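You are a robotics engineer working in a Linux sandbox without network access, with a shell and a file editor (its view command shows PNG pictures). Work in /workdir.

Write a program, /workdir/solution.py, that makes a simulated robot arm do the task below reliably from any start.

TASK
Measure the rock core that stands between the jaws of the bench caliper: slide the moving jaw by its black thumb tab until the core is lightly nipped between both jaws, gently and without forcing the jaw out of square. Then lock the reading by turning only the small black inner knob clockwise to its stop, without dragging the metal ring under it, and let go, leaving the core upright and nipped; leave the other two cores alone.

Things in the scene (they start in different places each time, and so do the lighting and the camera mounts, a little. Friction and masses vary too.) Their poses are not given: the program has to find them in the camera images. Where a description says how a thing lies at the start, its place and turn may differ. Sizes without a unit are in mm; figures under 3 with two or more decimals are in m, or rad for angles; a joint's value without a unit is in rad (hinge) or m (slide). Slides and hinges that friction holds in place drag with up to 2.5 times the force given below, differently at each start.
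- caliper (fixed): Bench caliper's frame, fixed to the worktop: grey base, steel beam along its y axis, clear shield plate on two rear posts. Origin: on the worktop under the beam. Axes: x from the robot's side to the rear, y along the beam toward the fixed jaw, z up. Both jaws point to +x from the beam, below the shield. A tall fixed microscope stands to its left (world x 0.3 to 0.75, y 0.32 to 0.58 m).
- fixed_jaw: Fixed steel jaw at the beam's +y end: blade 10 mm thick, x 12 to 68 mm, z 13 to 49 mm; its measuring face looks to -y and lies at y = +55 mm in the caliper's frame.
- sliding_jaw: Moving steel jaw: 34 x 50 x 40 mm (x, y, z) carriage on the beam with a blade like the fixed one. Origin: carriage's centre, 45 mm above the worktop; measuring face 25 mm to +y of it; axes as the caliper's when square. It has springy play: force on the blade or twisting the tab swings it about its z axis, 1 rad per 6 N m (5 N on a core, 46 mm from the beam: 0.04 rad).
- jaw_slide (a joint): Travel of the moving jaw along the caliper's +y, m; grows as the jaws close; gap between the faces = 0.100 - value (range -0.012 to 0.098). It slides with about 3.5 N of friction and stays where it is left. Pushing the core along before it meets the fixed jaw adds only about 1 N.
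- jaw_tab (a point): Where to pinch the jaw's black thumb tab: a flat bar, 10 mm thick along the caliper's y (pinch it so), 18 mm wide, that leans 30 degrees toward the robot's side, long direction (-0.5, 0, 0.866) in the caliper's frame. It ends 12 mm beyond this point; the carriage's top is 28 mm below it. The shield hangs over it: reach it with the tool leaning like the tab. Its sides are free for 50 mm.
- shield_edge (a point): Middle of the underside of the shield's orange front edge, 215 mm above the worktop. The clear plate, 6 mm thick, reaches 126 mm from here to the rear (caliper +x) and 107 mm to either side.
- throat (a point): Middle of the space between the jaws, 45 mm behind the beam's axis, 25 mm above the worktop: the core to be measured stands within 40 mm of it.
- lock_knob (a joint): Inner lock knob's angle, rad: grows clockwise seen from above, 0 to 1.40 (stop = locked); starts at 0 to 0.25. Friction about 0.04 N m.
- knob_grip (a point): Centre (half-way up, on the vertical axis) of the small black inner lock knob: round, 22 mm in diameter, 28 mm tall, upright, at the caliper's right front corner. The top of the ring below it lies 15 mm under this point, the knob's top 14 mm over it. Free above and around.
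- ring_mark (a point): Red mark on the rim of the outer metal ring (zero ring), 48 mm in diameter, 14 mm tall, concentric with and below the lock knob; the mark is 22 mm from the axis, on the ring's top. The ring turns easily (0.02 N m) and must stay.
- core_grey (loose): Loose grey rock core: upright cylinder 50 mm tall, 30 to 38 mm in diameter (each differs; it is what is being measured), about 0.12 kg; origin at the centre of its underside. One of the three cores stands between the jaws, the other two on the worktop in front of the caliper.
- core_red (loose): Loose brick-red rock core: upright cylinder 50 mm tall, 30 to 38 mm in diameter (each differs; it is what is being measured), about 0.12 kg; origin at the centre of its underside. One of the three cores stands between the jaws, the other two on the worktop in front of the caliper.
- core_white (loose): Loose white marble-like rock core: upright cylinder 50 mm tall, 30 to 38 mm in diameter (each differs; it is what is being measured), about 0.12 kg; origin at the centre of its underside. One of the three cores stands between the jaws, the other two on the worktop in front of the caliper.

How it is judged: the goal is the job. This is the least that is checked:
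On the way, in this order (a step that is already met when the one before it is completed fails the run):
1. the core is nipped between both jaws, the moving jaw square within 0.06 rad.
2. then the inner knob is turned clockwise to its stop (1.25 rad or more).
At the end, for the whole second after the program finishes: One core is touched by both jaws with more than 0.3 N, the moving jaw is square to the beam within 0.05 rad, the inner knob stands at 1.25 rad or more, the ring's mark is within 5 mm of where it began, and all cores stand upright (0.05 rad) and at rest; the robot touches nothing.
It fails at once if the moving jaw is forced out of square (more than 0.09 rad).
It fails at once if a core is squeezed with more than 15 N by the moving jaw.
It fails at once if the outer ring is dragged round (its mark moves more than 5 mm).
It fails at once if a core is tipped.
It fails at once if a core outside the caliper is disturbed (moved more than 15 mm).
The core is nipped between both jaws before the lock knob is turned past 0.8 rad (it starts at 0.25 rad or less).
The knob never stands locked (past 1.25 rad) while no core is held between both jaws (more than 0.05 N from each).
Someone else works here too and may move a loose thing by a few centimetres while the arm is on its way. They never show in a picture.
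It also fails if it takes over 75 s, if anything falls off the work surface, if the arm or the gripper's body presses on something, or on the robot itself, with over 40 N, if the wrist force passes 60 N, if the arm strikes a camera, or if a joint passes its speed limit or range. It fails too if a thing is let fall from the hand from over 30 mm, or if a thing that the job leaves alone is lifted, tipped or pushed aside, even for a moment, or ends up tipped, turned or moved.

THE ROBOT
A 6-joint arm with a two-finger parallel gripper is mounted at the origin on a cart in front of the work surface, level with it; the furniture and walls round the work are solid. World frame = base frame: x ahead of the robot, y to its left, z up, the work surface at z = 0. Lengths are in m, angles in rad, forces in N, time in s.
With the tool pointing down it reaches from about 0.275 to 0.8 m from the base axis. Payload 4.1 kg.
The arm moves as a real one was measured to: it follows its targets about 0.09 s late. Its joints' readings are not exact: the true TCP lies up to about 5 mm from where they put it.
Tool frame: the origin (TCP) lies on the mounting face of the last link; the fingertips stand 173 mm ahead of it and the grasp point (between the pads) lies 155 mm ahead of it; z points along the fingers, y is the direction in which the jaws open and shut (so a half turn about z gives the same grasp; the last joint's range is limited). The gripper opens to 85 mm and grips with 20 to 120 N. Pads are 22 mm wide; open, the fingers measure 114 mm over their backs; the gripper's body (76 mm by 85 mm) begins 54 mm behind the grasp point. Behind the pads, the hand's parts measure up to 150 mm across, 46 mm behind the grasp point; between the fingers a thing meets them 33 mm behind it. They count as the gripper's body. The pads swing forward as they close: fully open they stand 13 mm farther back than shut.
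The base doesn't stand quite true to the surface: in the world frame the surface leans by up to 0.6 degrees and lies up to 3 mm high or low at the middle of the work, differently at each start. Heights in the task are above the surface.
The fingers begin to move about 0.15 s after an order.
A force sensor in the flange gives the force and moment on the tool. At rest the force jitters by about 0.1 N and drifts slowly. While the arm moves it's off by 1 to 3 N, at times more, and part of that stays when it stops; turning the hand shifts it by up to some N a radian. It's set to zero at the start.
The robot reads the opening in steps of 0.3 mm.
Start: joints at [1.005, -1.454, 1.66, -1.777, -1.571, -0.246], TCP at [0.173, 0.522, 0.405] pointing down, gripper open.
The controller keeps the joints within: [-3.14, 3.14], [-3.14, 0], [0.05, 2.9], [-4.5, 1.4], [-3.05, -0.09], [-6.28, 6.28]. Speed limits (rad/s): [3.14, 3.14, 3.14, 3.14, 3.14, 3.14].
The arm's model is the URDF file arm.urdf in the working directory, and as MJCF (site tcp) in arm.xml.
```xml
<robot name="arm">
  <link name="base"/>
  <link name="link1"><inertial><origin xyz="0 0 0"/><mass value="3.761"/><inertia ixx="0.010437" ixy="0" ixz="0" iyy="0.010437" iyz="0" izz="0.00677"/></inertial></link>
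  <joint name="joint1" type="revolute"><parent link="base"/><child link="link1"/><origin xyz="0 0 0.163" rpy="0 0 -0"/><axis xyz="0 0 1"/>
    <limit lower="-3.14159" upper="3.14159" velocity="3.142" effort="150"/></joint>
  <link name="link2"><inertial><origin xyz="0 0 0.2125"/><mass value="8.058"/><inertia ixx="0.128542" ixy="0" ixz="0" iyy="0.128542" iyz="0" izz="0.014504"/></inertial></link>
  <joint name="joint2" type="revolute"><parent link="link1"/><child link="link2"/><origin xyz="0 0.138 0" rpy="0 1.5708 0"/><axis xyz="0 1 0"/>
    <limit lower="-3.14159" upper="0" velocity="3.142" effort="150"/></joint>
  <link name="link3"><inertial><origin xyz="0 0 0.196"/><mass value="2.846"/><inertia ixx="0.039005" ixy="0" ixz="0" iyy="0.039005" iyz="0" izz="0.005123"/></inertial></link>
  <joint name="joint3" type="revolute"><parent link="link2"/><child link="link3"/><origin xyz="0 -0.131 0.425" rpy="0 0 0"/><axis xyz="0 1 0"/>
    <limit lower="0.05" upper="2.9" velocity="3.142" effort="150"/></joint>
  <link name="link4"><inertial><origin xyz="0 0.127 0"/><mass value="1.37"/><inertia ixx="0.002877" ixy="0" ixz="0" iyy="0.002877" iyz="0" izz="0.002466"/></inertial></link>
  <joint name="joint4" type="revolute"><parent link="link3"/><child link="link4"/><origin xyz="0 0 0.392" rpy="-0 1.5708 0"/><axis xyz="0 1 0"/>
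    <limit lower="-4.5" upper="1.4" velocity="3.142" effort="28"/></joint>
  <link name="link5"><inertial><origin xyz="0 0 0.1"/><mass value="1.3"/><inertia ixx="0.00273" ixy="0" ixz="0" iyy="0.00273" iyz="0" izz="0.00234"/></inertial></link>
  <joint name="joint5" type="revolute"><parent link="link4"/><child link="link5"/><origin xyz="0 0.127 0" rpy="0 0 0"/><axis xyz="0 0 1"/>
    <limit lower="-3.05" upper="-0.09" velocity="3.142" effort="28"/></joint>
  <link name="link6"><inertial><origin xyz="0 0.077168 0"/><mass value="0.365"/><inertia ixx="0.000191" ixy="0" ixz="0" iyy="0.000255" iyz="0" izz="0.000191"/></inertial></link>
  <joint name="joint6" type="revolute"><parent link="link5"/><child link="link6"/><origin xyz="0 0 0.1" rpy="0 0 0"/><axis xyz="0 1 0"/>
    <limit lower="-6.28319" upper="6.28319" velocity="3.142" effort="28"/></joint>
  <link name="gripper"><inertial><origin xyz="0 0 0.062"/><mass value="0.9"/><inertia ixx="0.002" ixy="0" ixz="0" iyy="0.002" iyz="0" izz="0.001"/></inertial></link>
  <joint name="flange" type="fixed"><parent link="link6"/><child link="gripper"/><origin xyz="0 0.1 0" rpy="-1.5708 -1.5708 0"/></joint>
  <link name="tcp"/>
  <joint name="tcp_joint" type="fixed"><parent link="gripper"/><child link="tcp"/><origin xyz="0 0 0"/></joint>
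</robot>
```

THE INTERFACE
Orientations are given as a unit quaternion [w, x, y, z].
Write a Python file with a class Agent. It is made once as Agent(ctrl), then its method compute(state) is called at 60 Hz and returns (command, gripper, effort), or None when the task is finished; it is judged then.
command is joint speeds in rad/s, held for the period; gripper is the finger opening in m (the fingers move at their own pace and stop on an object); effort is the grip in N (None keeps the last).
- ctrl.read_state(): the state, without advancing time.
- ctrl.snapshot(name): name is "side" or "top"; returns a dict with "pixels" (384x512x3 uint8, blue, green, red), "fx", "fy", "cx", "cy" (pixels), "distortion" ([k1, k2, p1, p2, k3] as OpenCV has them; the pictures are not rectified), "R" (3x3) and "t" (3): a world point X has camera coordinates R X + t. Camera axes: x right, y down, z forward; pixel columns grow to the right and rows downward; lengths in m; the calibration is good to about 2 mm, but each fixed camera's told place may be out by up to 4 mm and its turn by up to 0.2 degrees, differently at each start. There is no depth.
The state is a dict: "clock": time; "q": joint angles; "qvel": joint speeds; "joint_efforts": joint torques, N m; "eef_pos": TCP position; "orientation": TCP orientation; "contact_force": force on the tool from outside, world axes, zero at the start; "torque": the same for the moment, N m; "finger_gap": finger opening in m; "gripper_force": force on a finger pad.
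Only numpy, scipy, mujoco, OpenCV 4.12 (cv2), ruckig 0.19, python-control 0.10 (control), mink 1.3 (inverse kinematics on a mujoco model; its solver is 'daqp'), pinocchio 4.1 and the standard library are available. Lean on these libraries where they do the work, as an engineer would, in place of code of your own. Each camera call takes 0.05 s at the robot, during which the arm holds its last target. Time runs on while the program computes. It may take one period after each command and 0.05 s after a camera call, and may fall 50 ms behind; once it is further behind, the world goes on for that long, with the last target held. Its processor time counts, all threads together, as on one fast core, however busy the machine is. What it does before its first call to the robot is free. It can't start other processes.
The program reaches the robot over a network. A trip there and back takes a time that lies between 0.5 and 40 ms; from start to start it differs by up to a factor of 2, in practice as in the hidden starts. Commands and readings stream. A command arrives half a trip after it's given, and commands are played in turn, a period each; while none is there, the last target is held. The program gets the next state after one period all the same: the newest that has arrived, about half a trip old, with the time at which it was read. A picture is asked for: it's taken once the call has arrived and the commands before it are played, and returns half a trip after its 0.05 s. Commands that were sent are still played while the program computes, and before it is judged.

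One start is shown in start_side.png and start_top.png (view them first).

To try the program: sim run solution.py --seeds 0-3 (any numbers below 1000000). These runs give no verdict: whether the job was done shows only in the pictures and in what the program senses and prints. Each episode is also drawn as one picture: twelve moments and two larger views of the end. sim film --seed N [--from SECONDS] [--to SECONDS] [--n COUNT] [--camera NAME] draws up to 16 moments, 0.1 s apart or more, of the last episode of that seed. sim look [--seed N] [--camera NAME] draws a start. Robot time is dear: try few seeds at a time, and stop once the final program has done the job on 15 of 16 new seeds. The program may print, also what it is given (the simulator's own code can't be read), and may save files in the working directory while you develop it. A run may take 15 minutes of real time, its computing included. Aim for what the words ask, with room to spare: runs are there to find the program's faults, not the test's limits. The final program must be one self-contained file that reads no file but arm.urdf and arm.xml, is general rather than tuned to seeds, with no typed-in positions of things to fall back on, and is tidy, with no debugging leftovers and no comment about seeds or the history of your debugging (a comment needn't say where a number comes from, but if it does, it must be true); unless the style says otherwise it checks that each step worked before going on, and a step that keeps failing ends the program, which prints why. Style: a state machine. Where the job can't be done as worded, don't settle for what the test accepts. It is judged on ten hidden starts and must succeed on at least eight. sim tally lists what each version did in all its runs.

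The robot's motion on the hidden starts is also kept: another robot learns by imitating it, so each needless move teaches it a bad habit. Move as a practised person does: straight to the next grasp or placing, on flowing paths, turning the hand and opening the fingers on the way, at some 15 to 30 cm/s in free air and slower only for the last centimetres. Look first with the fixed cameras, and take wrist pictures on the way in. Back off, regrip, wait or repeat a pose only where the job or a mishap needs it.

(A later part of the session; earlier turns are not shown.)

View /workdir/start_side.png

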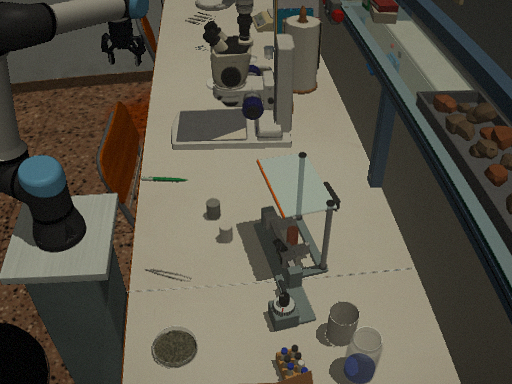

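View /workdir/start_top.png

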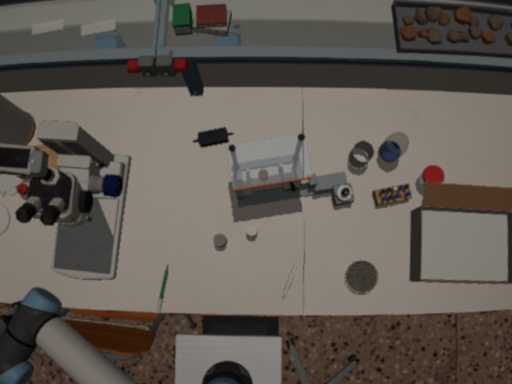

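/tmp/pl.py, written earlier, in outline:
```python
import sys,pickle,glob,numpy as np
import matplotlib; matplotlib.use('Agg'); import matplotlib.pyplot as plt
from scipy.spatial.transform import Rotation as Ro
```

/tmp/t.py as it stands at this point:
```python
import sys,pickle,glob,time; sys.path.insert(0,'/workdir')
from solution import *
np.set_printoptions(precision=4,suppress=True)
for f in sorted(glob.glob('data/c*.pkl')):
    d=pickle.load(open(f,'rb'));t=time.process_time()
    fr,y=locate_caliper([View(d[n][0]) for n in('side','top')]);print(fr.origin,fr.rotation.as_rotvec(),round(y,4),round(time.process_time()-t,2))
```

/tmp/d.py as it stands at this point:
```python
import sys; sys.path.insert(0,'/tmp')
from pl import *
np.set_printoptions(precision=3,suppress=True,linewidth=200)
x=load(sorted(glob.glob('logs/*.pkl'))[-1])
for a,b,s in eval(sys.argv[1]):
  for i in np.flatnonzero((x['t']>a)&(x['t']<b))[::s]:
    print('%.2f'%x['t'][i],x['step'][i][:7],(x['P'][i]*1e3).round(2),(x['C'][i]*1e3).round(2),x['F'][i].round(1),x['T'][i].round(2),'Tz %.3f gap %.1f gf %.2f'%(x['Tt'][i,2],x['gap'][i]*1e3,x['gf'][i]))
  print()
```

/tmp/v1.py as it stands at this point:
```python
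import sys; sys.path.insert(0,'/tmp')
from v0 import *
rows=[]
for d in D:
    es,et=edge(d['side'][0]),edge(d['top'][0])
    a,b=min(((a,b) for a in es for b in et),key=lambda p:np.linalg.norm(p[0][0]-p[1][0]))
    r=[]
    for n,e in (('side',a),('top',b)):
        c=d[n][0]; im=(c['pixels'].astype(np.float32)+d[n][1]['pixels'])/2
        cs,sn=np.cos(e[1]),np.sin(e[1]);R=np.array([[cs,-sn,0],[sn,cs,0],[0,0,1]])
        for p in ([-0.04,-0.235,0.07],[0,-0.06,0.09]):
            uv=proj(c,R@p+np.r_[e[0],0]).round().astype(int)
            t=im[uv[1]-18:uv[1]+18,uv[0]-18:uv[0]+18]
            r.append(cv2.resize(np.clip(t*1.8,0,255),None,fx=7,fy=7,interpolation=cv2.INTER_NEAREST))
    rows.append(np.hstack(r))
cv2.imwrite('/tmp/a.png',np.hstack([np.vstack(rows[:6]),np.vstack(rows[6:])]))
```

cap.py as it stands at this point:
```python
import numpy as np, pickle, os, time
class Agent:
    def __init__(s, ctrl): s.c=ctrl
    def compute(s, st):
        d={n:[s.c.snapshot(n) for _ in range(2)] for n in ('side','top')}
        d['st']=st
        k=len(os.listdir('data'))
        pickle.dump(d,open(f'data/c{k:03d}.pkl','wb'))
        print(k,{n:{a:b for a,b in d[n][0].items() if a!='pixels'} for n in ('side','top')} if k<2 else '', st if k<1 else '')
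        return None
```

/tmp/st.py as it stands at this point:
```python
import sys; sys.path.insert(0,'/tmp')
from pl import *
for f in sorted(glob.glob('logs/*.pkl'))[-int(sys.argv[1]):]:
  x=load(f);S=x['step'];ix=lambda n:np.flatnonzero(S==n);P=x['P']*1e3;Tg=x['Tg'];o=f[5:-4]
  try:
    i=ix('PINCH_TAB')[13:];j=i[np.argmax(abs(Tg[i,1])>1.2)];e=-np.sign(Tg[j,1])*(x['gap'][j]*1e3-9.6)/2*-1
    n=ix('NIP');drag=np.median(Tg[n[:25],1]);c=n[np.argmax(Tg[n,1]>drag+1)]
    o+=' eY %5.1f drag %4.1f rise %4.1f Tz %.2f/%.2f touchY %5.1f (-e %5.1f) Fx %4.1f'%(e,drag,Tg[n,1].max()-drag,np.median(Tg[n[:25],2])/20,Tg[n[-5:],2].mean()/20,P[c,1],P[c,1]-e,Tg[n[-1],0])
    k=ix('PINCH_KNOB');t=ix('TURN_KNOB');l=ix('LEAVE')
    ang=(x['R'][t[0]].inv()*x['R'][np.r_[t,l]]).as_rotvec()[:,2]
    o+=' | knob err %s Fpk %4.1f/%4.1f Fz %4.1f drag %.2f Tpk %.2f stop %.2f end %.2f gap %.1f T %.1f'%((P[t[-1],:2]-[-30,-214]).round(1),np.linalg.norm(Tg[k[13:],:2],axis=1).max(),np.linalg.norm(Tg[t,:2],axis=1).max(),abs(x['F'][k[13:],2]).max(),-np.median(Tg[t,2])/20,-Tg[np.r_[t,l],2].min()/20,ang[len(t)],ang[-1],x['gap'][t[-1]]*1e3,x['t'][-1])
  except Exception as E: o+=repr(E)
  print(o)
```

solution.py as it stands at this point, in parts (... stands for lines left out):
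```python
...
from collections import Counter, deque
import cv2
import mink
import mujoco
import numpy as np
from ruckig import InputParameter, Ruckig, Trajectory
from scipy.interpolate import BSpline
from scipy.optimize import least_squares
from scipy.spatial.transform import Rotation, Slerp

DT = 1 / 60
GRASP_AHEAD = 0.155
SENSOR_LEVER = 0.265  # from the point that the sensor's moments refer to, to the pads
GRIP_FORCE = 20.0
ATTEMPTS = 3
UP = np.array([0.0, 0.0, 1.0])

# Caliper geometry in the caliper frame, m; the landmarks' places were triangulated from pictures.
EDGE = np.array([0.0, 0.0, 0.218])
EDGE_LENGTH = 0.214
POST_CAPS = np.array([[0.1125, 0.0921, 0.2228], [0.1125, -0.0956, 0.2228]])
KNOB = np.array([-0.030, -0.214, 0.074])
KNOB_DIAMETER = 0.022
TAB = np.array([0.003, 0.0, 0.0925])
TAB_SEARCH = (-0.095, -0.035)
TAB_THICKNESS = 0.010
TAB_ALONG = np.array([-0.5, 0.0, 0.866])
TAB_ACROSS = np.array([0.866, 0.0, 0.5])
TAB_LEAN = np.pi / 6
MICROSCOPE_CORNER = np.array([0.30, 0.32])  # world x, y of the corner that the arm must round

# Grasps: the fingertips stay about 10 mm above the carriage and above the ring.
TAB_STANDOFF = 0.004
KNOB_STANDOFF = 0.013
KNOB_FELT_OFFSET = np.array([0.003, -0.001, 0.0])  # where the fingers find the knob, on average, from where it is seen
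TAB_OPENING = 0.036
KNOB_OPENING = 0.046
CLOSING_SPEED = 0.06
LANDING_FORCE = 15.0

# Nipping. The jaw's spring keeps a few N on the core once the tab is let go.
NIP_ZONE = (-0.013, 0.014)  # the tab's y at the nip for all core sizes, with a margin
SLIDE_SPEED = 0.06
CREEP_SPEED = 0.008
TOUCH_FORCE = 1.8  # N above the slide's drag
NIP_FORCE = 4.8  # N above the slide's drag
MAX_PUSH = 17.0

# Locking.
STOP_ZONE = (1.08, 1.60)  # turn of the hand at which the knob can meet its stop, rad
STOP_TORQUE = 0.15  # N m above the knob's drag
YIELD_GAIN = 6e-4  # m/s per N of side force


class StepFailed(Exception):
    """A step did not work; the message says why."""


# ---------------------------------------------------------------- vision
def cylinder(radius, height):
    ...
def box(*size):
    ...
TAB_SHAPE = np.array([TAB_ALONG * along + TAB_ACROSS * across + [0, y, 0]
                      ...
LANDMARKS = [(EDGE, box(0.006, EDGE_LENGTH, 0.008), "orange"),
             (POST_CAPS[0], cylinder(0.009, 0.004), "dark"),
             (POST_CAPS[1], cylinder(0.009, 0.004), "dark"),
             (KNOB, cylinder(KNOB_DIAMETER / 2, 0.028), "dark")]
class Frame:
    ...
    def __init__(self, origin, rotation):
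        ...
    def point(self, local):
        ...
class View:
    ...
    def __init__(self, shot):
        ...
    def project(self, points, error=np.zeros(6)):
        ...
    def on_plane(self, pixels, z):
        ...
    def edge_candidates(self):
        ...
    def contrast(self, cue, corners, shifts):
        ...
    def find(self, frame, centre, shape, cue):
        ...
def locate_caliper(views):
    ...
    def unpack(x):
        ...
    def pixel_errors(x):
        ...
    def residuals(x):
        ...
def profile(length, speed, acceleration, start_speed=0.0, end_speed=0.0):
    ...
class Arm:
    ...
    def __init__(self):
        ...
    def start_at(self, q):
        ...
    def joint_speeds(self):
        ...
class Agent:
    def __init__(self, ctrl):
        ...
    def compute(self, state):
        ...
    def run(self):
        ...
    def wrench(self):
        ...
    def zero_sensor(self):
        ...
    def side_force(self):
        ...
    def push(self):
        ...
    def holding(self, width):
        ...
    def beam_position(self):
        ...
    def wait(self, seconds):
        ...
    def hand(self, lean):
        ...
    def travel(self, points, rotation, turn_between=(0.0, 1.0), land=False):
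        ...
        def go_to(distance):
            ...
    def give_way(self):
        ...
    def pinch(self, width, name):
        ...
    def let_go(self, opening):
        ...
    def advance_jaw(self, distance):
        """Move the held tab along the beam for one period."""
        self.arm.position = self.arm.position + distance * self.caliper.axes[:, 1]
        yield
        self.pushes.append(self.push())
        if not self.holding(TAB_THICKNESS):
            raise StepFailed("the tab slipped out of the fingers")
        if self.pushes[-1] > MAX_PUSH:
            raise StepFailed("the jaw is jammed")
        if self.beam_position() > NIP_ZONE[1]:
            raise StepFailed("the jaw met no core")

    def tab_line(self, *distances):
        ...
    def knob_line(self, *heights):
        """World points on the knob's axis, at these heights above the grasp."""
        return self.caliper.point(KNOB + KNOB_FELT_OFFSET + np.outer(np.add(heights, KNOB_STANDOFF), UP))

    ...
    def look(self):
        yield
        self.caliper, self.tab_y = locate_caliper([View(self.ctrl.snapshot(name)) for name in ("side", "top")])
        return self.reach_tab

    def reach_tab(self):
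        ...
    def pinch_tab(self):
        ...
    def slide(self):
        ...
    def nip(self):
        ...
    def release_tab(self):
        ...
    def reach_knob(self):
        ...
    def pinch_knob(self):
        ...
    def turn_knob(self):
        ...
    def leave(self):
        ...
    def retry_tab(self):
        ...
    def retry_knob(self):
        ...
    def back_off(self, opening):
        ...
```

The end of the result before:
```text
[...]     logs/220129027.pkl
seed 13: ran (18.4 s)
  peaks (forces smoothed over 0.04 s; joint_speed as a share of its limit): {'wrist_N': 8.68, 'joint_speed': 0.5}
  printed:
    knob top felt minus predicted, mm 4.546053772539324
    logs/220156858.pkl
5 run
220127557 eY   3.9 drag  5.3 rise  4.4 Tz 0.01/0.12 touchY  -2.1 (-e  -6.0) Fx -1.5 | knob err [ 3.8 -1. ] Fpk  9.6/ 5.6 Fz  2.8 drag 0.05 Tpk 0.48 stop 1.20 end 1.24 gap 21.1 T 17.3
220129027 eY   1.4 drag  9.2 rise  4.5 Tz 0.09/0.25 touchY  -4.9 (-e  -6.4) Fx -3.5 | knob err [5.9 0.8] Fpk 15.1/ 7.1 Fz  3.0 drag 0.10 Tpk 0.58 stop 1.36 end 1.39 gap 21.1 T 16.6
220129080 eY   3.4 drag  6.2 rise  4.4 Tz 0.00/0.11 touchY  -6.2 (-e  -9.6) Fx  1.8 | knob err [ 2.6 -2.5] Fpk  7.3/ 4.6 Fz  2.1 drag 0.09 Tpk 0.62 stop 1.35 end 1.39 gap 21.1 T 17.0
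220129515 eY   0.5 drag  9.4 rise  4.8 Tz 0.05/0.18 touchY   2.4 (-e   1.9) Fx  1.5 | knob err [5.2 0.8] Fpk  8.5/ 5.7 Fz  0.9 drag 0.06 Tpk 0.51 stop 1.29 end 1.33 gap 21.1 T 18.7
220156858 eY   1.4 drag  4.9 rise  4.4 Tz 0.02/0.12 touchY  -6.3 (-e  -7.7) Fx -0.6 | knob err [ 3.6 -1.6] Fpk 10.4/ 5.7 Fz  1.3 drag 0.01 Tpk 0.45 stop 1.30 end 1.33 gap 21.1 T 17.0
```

```bash
cd /workdir; python - <<'E'
s=open('solution.py').read()
s=s.replace('''KNOB_FELT_OFFSET = np.array([0.003, -0.001, 0.0])  # where the fingers find the knob, on average, from where it is seen
''','').replace("KNOB + KNOB_FELT_OFFSET +","KNOB +")
s=s.replace('''GRIP_FORCE = 20.0
''','''HAND_EYE_OFFSET = np.array([0.003, 0.0, 0.0045])  # where things are felt less where they are seen, on average
GRIP_FORCE = 20.0
''')
s=s.replace('''        self.caliper, self.tab_y = locate_caliper([View(self.ctrl.snapshot(name)) for name in ("side", "top")])
''','''        seen, self.tab_y = locate_caliper([View(self.ctrl.snapshot(name)) for name in ("side", "top")])
        self.caliper = Frame(seen.origin + HAND_EYE_OFFSET, seen.rotation)
''')
open('solution.py','w').write(s)
E
cat > /tmp/ba.py <<'E'
import sys,pickle,glob; sys.path.insert(0,'/workdir')
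from solution import *
rows=[]
for f in sorted(glob.glob('logs/*.pkl'))[-int(sys.argv[1]):]:
    d=pickle.load(open(f,'rb'));o,A=d['cal'];r=[]
    def crop(sh,p,w,h,k):
        u,v=View(sh).project(A@p+o)[0]
        return cv2.convertScaleAbs(cv2.resize(cv2.getRectSubPix(sh['pixels'],(w,h),(round(u)+.5,round(v)+.5)),None,fx=k,fy=k,interpolation=cv2.INTER_CUBIC),alpha=1.5)
    s=d['shots']
    r=[crop(s[0],KNOB-[0,0,.012],32,40,6),crop(s[-2],KNOB-[0,0,.012],32,40,6),crop(s[1],[-.04,.04,.03],100,120,2),crop(s[-1],[-.04,.04,.03],100,120,2)]
    rows.append(np.hstack(r))
if len(rows)%2: rows.append(rows[0]*0)
h=len(rows)//2
cv2.imwrite('/tmp/a.png',np.hstack([np.vstack(rows[:h]),np.vstack(rows[h:])]))
E
python /tmp/ba.py 5
python - <<'E'
import sys; sys.path.insert(0,'/tmp')
from pl import *
for f in sorted(glob.glob('logs/*.pkl'))[-13:]:
    x=load(f);t=np.flatnonzero(x['step']=='TURN_KNOB');q=-x['Tt'][t,2];q=(q[1:]+q[:-1])/2
    ex=[q[i]-np.median(q[i-45:i]) for i in range(62,len(q)-6)]
    n=np.flatnonzero(x['step']=='NIP');p=x['Tg'][np.r_[n[0]-40:n[-1]],1];k=np.argmax(p[40:]>np.median(p[40:60])+1.0)+40
    r=np.flatnonzero((x['step']=='REACH_TAB'))[-25:-1];r2=np.flatnonzero((x['step']=='REACH_KNOB'))[-25:-1]
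    print('knob pre-stop excursion %.3f  slide excursion %.2f  landing Fz %.1f %.1f'%(max(ex),max(p[i]-np.median(p[i-40:i-12]) for i in range(40,k-6)),x['Ft'][r[5:],2].min(),x['Ft'][r2[5:],2].min()))
E
```

View /tmp/a.png

```text
knob pre-stop excursion -0.003  slide excursion 0.29  landing Fz -1.5 -2.1
knob pre-stop excursion 0.021  slide excursion 0.41  landing Fz -1.5 -2.6
knob pre-stop excursion 0.010  slide excursion 0.09  landing Fz -1.1 -1.4
knob pre-stop excursion 0.004  slide excursion 0.26  landing Fz -0.2 -1.4
knob pre-stop excursion -0.001  slide excursion 0.41  landing Fz -2.4 -0.6
knob pre-stop excursion 0.055  slide excursion 0.16  landing Fz -1.8 -1.5
knob pre-stop excursion -0.011  slide excursion 0.58  landing Fz -0.4 -1.1
knob pre-stop excursion 0.033  slide excursion 0.13  landing Fz -2.2 -1.2
knob pre-stop excursion 0.005  slide excursion 0.18  landing Fz -0.5 -0.6
knob pre-stop excursion 0.052  slide excursion 0.21  landing Fz -1.2 -1.4
knob pre-stop excursion 0.026  slide excursion 0.36  landing Fz -0.8 -1.2
knob pre-stop excursion 0.009  slide excursion 0.59  landing Fz -0.3 -0.6
knob pre-stop excursion 0.011  slide excursion 0.47  landing Fz -1.5 -2.1
```

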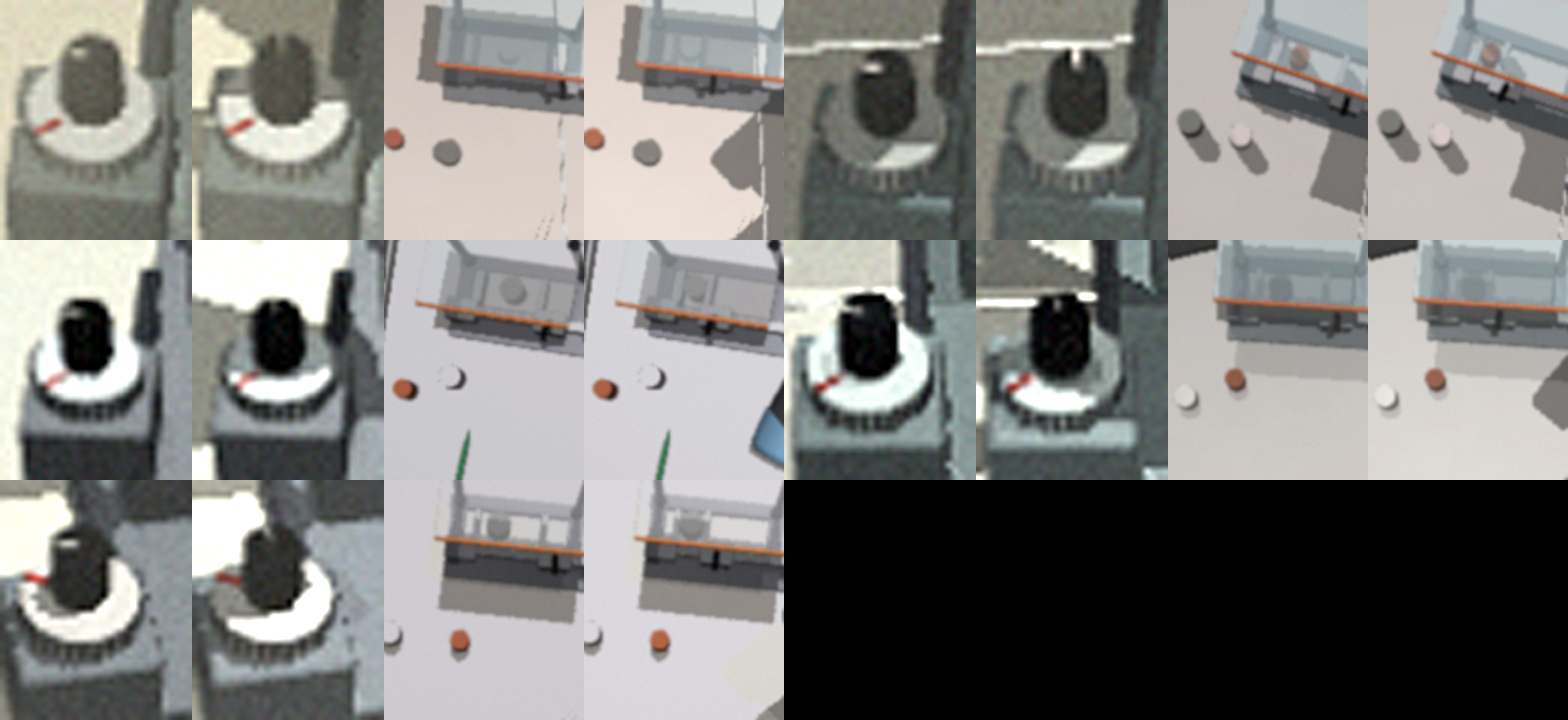

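```bash
cd /workdir; python - <<'E'
import sys; sys.path.insert(0,'/tmp')
from pl import *
L=np.array([-.5,0,.866])
for f in sorted(glob.glob('logs/*.pkl'))[-5:]:
    x=load(f);P=x['P']*1e3;a=np.flatnonzero(x['step']=='REACH_TAB');b=np.flatnonzero(x['step']=='REACH_KNOB')
    da=P[a]-P[a[-1]+12];db=P[b]-P[b[0]];dk=P[b]-P[b[-1]+12]
    print('lateral within overlap: in %.1f out %.1f knob %.1f'%(abs(da[(np.linalg.norm(da,axis=1)<36),1]).max(),abs(db[:np.argmax(db@L>36),1]).max(),np.linalg.norm(dk[(dk[:,2]<26)&(abs(dk[:,1])<100),:2],axis=1).max()), 'side force leaving %.1f'%np.ptp(x['Tg'][b[:35],1]))
E
cat > probe.py <<'E'

_pinch=_A.pinch
def pinch(s,w,name):
    r=yield from _pinch(s,w,name)
    if name not in s.__dict__.setdefault('_f',set()):
        s._f.add(name); raise StepFailed('injected')
    return r
_A.pinch=pinch
_hold=_A.holding
def holding(s,w):
    if 0.5<s.knob_turned and 'slip' not in s._f:
        s._f.add('slip'); return False
    return _hold(s,w)
_A.holding=holding
E
cat solution.py devtail.py > dev.py; cat dev.py probe.py > devp.py;  sim run devp.py --seeds 14 | grep -v drawn; python /tmp/pl.py 1 all
sed -i "s/range(2)/range(1)/; /print(k/d; s/k=len(os.listdir('data'))/k=int(time.time()*1e4%1e8)/; s/c{k:03d}/v{k}/" cap.py; sim run cap.py --seeds 100-129 | tail -1
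cat > /tmp/t.py <<'E'
import sys,pickle,glob,time; sys.path.insert(0,'/workdir')
from solution import *
np.set_printoptions(precision=4,suppress=True)
T=[]
for f in sorted(glob.glob('data/v*.pkl')):
    d=pickle.load(open(f,'rb'));V=[View(d[n][0]) for n in('side','top')]
    try: fr,y=locate_caliper(V)
    except StepFailed as e: print(f,e);continue
    print(fr.origin,fr.rotation.as_rotvec(),round(y,4),[[round(float(np.ptp(0)),0) for _ in []] or len(v.edge_candidates()) for v in V])
    r=[]
    for v,n in zip(V,('side','top')):
        im=cv2.convertScaleAbs(cv2.resize(d[n][0]['pixels'],None,fx=3,fy=3,interpolation=cv2.INTER_CUBIC),alpha=1.6)
        for c,s in((TAB+[0,y,0],TAB_SHAPE),(KNOB,cylinder(.011,.028))):
            h=cv2.convexHull((v.project(fr.point(c+s))*3+1).astype(np.int32));cv2.polylines(im,[h],True,(0,255,0))
            u,w=(v.project(fr.point(c))[0]*3).astype(int);r.append(im[w-50:w+50,u-50:u+50])
    T.append(np.hstack(r))
while len(T)%3:T.append(T[0]*0)
cv2.imwrite('/tmp/a.png',np.vstack([np.hstack(T[i:i+3]) for i in range(0,len(T),3)]))
E
python /tmp/t.py
```

View /tmp/a.png

View /tmp/p.png

```text
lateral within overlap: in 0.0 out 3.7 knob 2.4 side force leaving 1.0
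lateral within overlap: in 0.1 out 4.0 knob 2.4 side force leaving 0.9
lateral within overlap: in 0.1 out 3.7 knob 2.3 side force leaving 0.9
lateral within overlap: in 0.0 out 3.7 knob 2.4 side force leaving 0.9
lateral within overlap: in 0.0 out 3.7 knob 2.3 side force leaving 0.9
seed 14: ran (26.32 s)
  peaks (forces smoothed over 0.04 s; joint_speed as a share of its limit): {'wrist_N': 22.32, 'joint_speed': 0.45}
  printed:
    pinch_tab failed: injected
    pinch_knob failed: injected
    turn_knob failed: the knob slipped out of the fingers
    logs/220308921.pkl
1 run
30 run
[ 0.5715 -0.1266 -0.0009] [ 0.0013  0.0002 -0.0816] -0.0665 [1, 1]
[ 0.5595  0.0251 -0.    ] [ 0.0022 -0.0021  0.1475] -0.059 [1, 1]
[ 0.5629 -0.0597 -0.0012] [-0.0022  0.0027 -0.1796] -0.0685 [1, 1]
[ 0.5667 -0.082  -0.0013] [ 0.0002 -0.0072  0.0424] -0.072 [1, 1]
[ 0.5744  0.0363 -0.001 ] [ 0.0015  0.0044 -0.1504] -0.0735 [1, 2]
[ 0.5782 -0.1176 -0.0005] [-0.0041 -0.0025  0.0936] -0.0725 [1, 1]
[ 0.5739 -0.0339 -0.0008] [ 0.0034 -0.0034 -0.0096] -0.0705 [1, 1]
[0.5436 0.0725 0.0009] [0.0013 0.0022 0.0018] -0.069 [1, 1]
[ 0.5962 -0.0795  0.0032] [ 0.0039 -0.0057 -0.0553] -0.064 [1, 1]
[ 0.5585 -0.0208  0.0005] [ 0.001  -0.0049  0.0045] -0.064 [1, 1]
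[ 0.5454 -0.0519  0.002 ] [-0.0059 -0.0013 -0.0607] -0.077 [1, 1]
[ 0.5687 -0.0943  0.002 ] [-0.0036 -0.0045  0.0626] -0.0665 [1, 1]
[ 0.5447  0.0244 -0.0012] [-0.0032 -0.0042 -0.1894] -0.0585 [1, 1]
[ 0.5241 -0.1061  0.0006] [-0.0043 -0.0016  0.0853] -0.059 [1, 1]
[ 0.5803 -0.0387  0.0004] [-0.002   0.004   0.1303] -0.0605 [1, 1]
[ 0.5854 -0.1053  0.0003] [ 0.0036 -0.0036  0.0457] -0.0625 [1, 1]
[ 0.5462 -0.0365  0.0011] [ 0.0012 -0.0041  0.1798] -0.0665 [1, 1]
[0.592  0.0206 0.0004] [ 0.0023 -0.0032 -0.1132] -0.066 [1, 1]
[ 0.6063 -0.1382  0.0006] [ 0.0045 -0.0002 -0.0582] -0.072 [1, 1]
[ 0.5928 -0.0062  0.0017] [ 0.004  -0.0019 -0.1421] -0.0755 [1, 1]
[ 0.5757 -0.0485  0.0003] [-0.0004 -0.0033  0.0347] -0.074 [1, 1]
[ 0.5597 -0.0588 -0.0024] [-0.0045  0.0005  0.0641] -0.0775 [1, 1]
[ 0.5913 -0.1362  0.0003] [-0.0012 -0.0017 -0.1144] -0.078 [1, 1]
[ 0.5647 -0.0375  0.0024] [ 0.0012  0.003  -0.1259] -0.0625 [1, 2]
[ 0.5381 -0.0393 -0.0002] [-0.001   0.0017  0.0952] -0.0635 [1, 1]
[ 0.5663 -0.1631  0.0008] [-0.0012 -0.0043 -0.1263] -0.079 [1, 1]
[ 0.5799 -0.0401  0.0004] [-0.006   0.0015  0.195 ] -0.064 [1, 2]
[ 0.5942 -0.1072 -0.0002] [ 0.0022 -0.0031  0.1678] -0.071 [1, 1]
[ 0.5277 -0.161  -0.0011] [ 0.0018  0.0017 -0.0361] -0.078 [1, 1]
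[ 0.5433 -0.0275  0.0015] [-0.0003 -0.0053  0.1574] -0.071 [1, 1]
```

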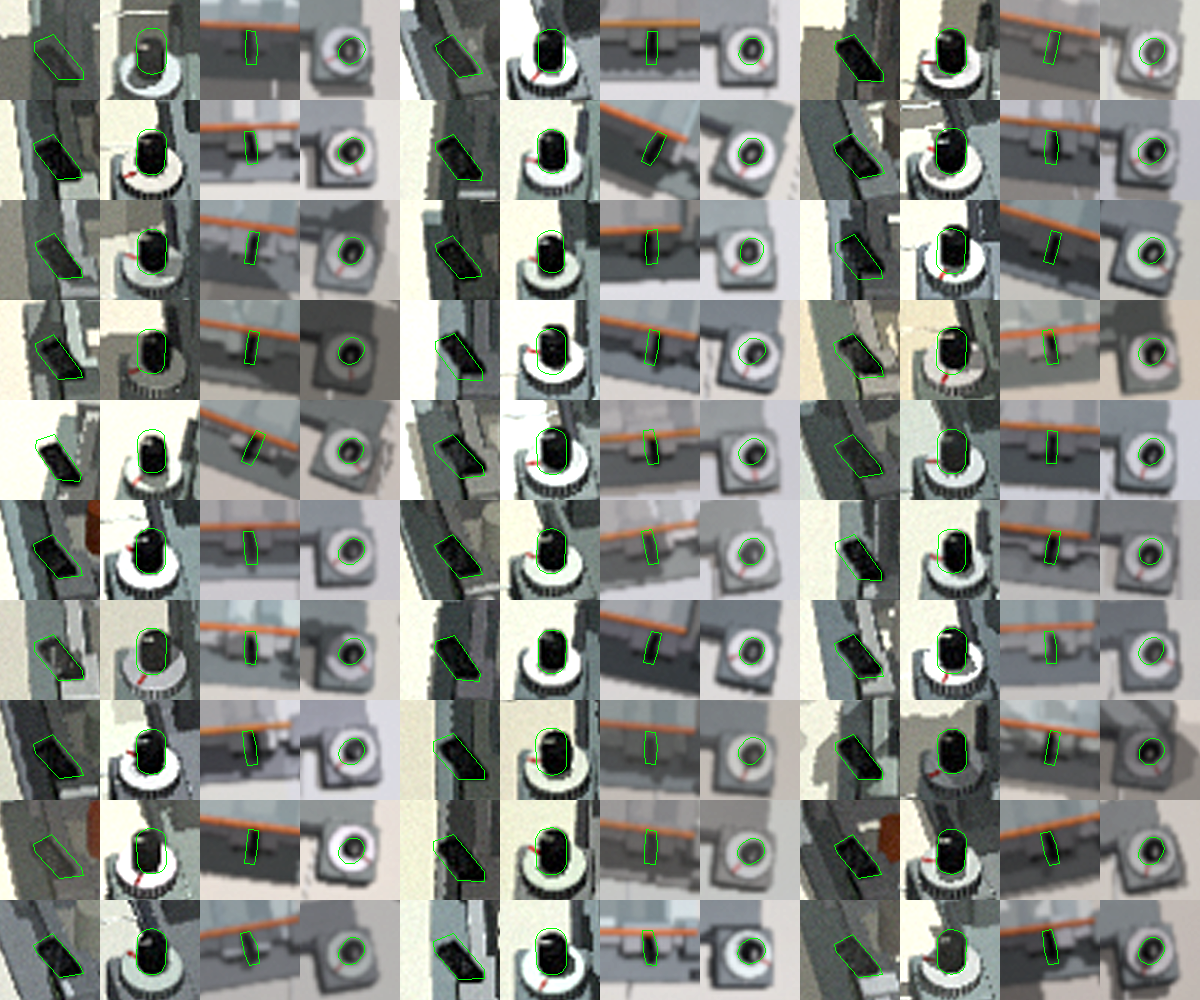

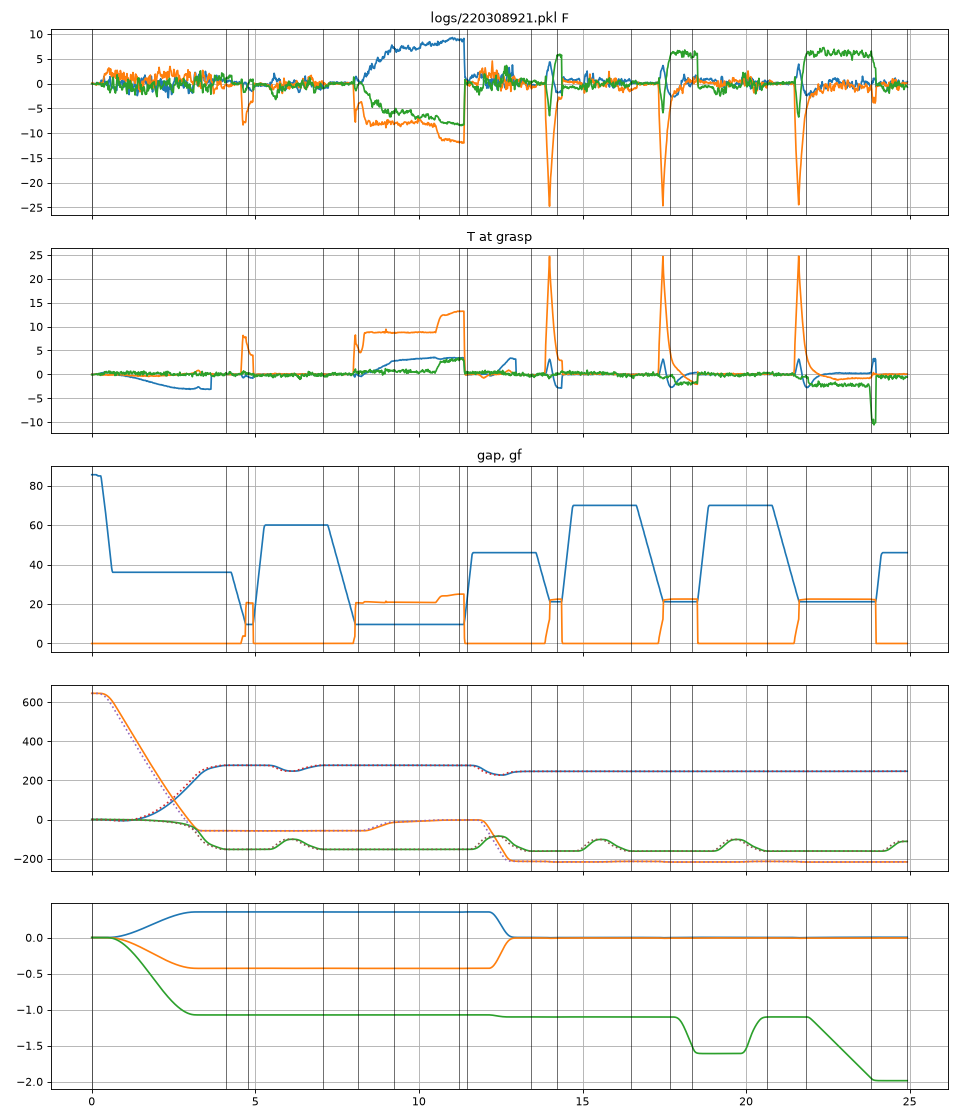

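```bash
cd /workdir; python - <<'E'
s=open('solution.py').read()
s=s.replace('''        """Move the held tab along the beam for one period."""
        self.arm.position = self.arm.position + distance * self.caliper.axes[:, 1]
''','''        """Move the held tab along the beam for one period, giving way to any force across the beam."""
        across = self.wrench()[0] * [1, 0, 1]
        across -= np.clip(across, -FORCE_NOISE, FORCE_NOISE)
        self.arm.position = (self.arm.position + distance * self.caliper.axes[:, 1]
                             + BEAM_YIELD_GAIN * DT * self.arm.rotation.apply(across))
''')
s=s.replace('''MAX_PUSH = 17.0
''','''MAX_PUSH = 17.0
BEAM_YIELD_GAIN = 1.5e-4  # m/s per N across the beam
FORCE_NOISE = 2.0
''')
s=s.replace('''YIELD_GAIN = 6e-4  # m/s per N of side force
''','')
s=s.replace('''CLOSING_SPEED = 0.06
''','''CLOSING_SPEED = 0.06
YIELD_GAIN = 6e-4  # m/s per N of side force
''')
s=s.replace("# where things are felt less where they are seen, on average","# mean step from where things are seen to where they are felt")
open('solution.py','w').write(s)
E
cat solution.py devtail.py > dev.py; sim run dev.py --seeds 200-207 | grep -v -e drawn -e printed -e logs/; sed -i 's/P\[c,1\]-e,Tg\[n\[-1\],0\]/P[c,1]+e,np.linalg.norm(x["F"][n][:,[0,2]],axis=1).max()/; s/(-e /(+e /; s/ Fx / Fcross /' /tmp/st.py; python /tmp/st.py 8; python /tmp/ba.py 8
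```

View /tmp/a.png

```text
seed 200: ran (15.71 s)
  peaks (forces smoothed over 0.04 s; joint_speed as a share of its limit): {'wrist_N': 8.36, 'joint_speed': 0.51}
seed 201: ran (15.02 s)
  peaks (forces smoothed over 0.04 s; joint_speed as a share of its limit): {'wrist_N': 8.03, 'joint_speed': 0.46}
seed 202: ran (16.04 s)
  peaks (forces smoothed over 0.04 s; joint_speed as a share of its limit): {'wrist_N': 12.94, 'joint_speed': 0.44}
seed 203: ran (15.93 s)
  peaks (forces smoothed over 0.04 s; joint_speed as a share of its limit): {'wrist_N': 14.36, 'joint_speed': 0.45}
seed 204: ran (14.56 s)
  peaks (forces smoothed over 0.04 s; joint_speed as a share of its limit): {'wrist_N': 10.5, 'joint_speed': 0.53}
seed 205: ran (15.13 s)
  peaks (forces smoothed over 0.04 s; joint_speed as a share of its limit): {'wrist_N': 11.63, 'joint_speed': 0.5}
seed 206: ran (15.56 s)
  peaks (forces smoothed over 0.04 s; joint_speed as a share of its limit): {'wrist_N': 10.6, 'joint_speed': 0.48}
seed 207: ran (14.82 s)
  peaks (forces smoothed over 0.04 s; joint_speed as a share of its limit): {'wrist_N': 10.53, 'joint_speed': 0.49}
8 run
220438235 eY   2.5 drag  4.5 rise  4.5 Tz 0.01/0.13 touchY  -5.4 (+e  -2.9) Fcross  3.3 | knob err [-1.2 -2.8] Fpk  8.7/ 5.4 Fz  1.3 drag 0.09 Tpk 0.54 stop 1.36 end 1.40 gap 21.1 T 13.6
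220438355 eY   1.9 drag  8.0 rise  4.5 Tz 0.01/0.13 touchY   1.9 (+e   3.8) Fcross  3.3 | knob err [-0.9 -3.8] Fpk 16.5/ 5.5 Fz  3.2 drag 0.08 Tpk 0.56 stop 1.19 end 1.23 gap 21.1 T 14.6
220439325 eY  11.4 drag  5.0 rise  4.5 Tz 0.06/0.18 touchY   2.9 (+e  14.3) Fcross  3.1 | knob err [1.8 1.3] Fpk  8.8/ 5.5 Fz  1.4 drag 0.06 Tpk 0.58 stop 1.30 end 1.33 gap 21.1 T 14.3
220440186 eY   3.0 drag  5.1 rise  4.4 Tz -0.00/0.13 touchY   1.4 (+e   4.3) Fcross  3.7 | knob err [ 0.5 -2. ] Fpk 18.1/ 5.3 Fz  4.0 drag 0.08 Tpk 0.57 stop 1.24 end 1.28 gap 21.1 T 14.5
220468366 eY -11.4 drag  6.9 rise  4.3 Tz 0.05/0.16 touchY  -5.2 (+e -16.6) Fcross  4.1 | knob err [-0.3 -2.3] Fpk 14.3/ 5.5 Fz  2.5 drag 0.03 Tpk 0.53 stop 1.29 end 1.33 gap 21.1 T 13.2
220468603 eY   1.9 drag  8.4 rise  4.5 Tz 0.04/0.16 touchY  -5.2 (+e  -3.3) Fcross  3.8 | knob err [ 1.3 -0.1] Fpk 13.3/ 5.7 Fz  1.8 drag 0.06 Tpk 0.54 stop 1.26 end 1.30 gap 21.1 T 13.7
220470998 eY   0.5 drag  7.3 rise  4.4 Tz 0.03/0.16 touchY  -5.5 (+e  -5.0) Fcross  3.3 | knob err [ 1.  -0.2] Fpk 10.2/ 5.4 Fz  1.7 drag 0.10 Tpk 0.53 stop 1.39 end 1.42 gap 21.1 T 14.2
220473852 eY   0.5 drag  6.3 rise  4.4 Tz 0.04/0.18 touchY  -5.5 (+e  -5.0) Fcross  2.1 | knob err [2.2 1.2] Fpk 14.3/ 6.0 Fz  1.9 drag 0.10 Tpk 0.55 stop 1.29 end 1.33 gap 21.1 T 13.4
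```

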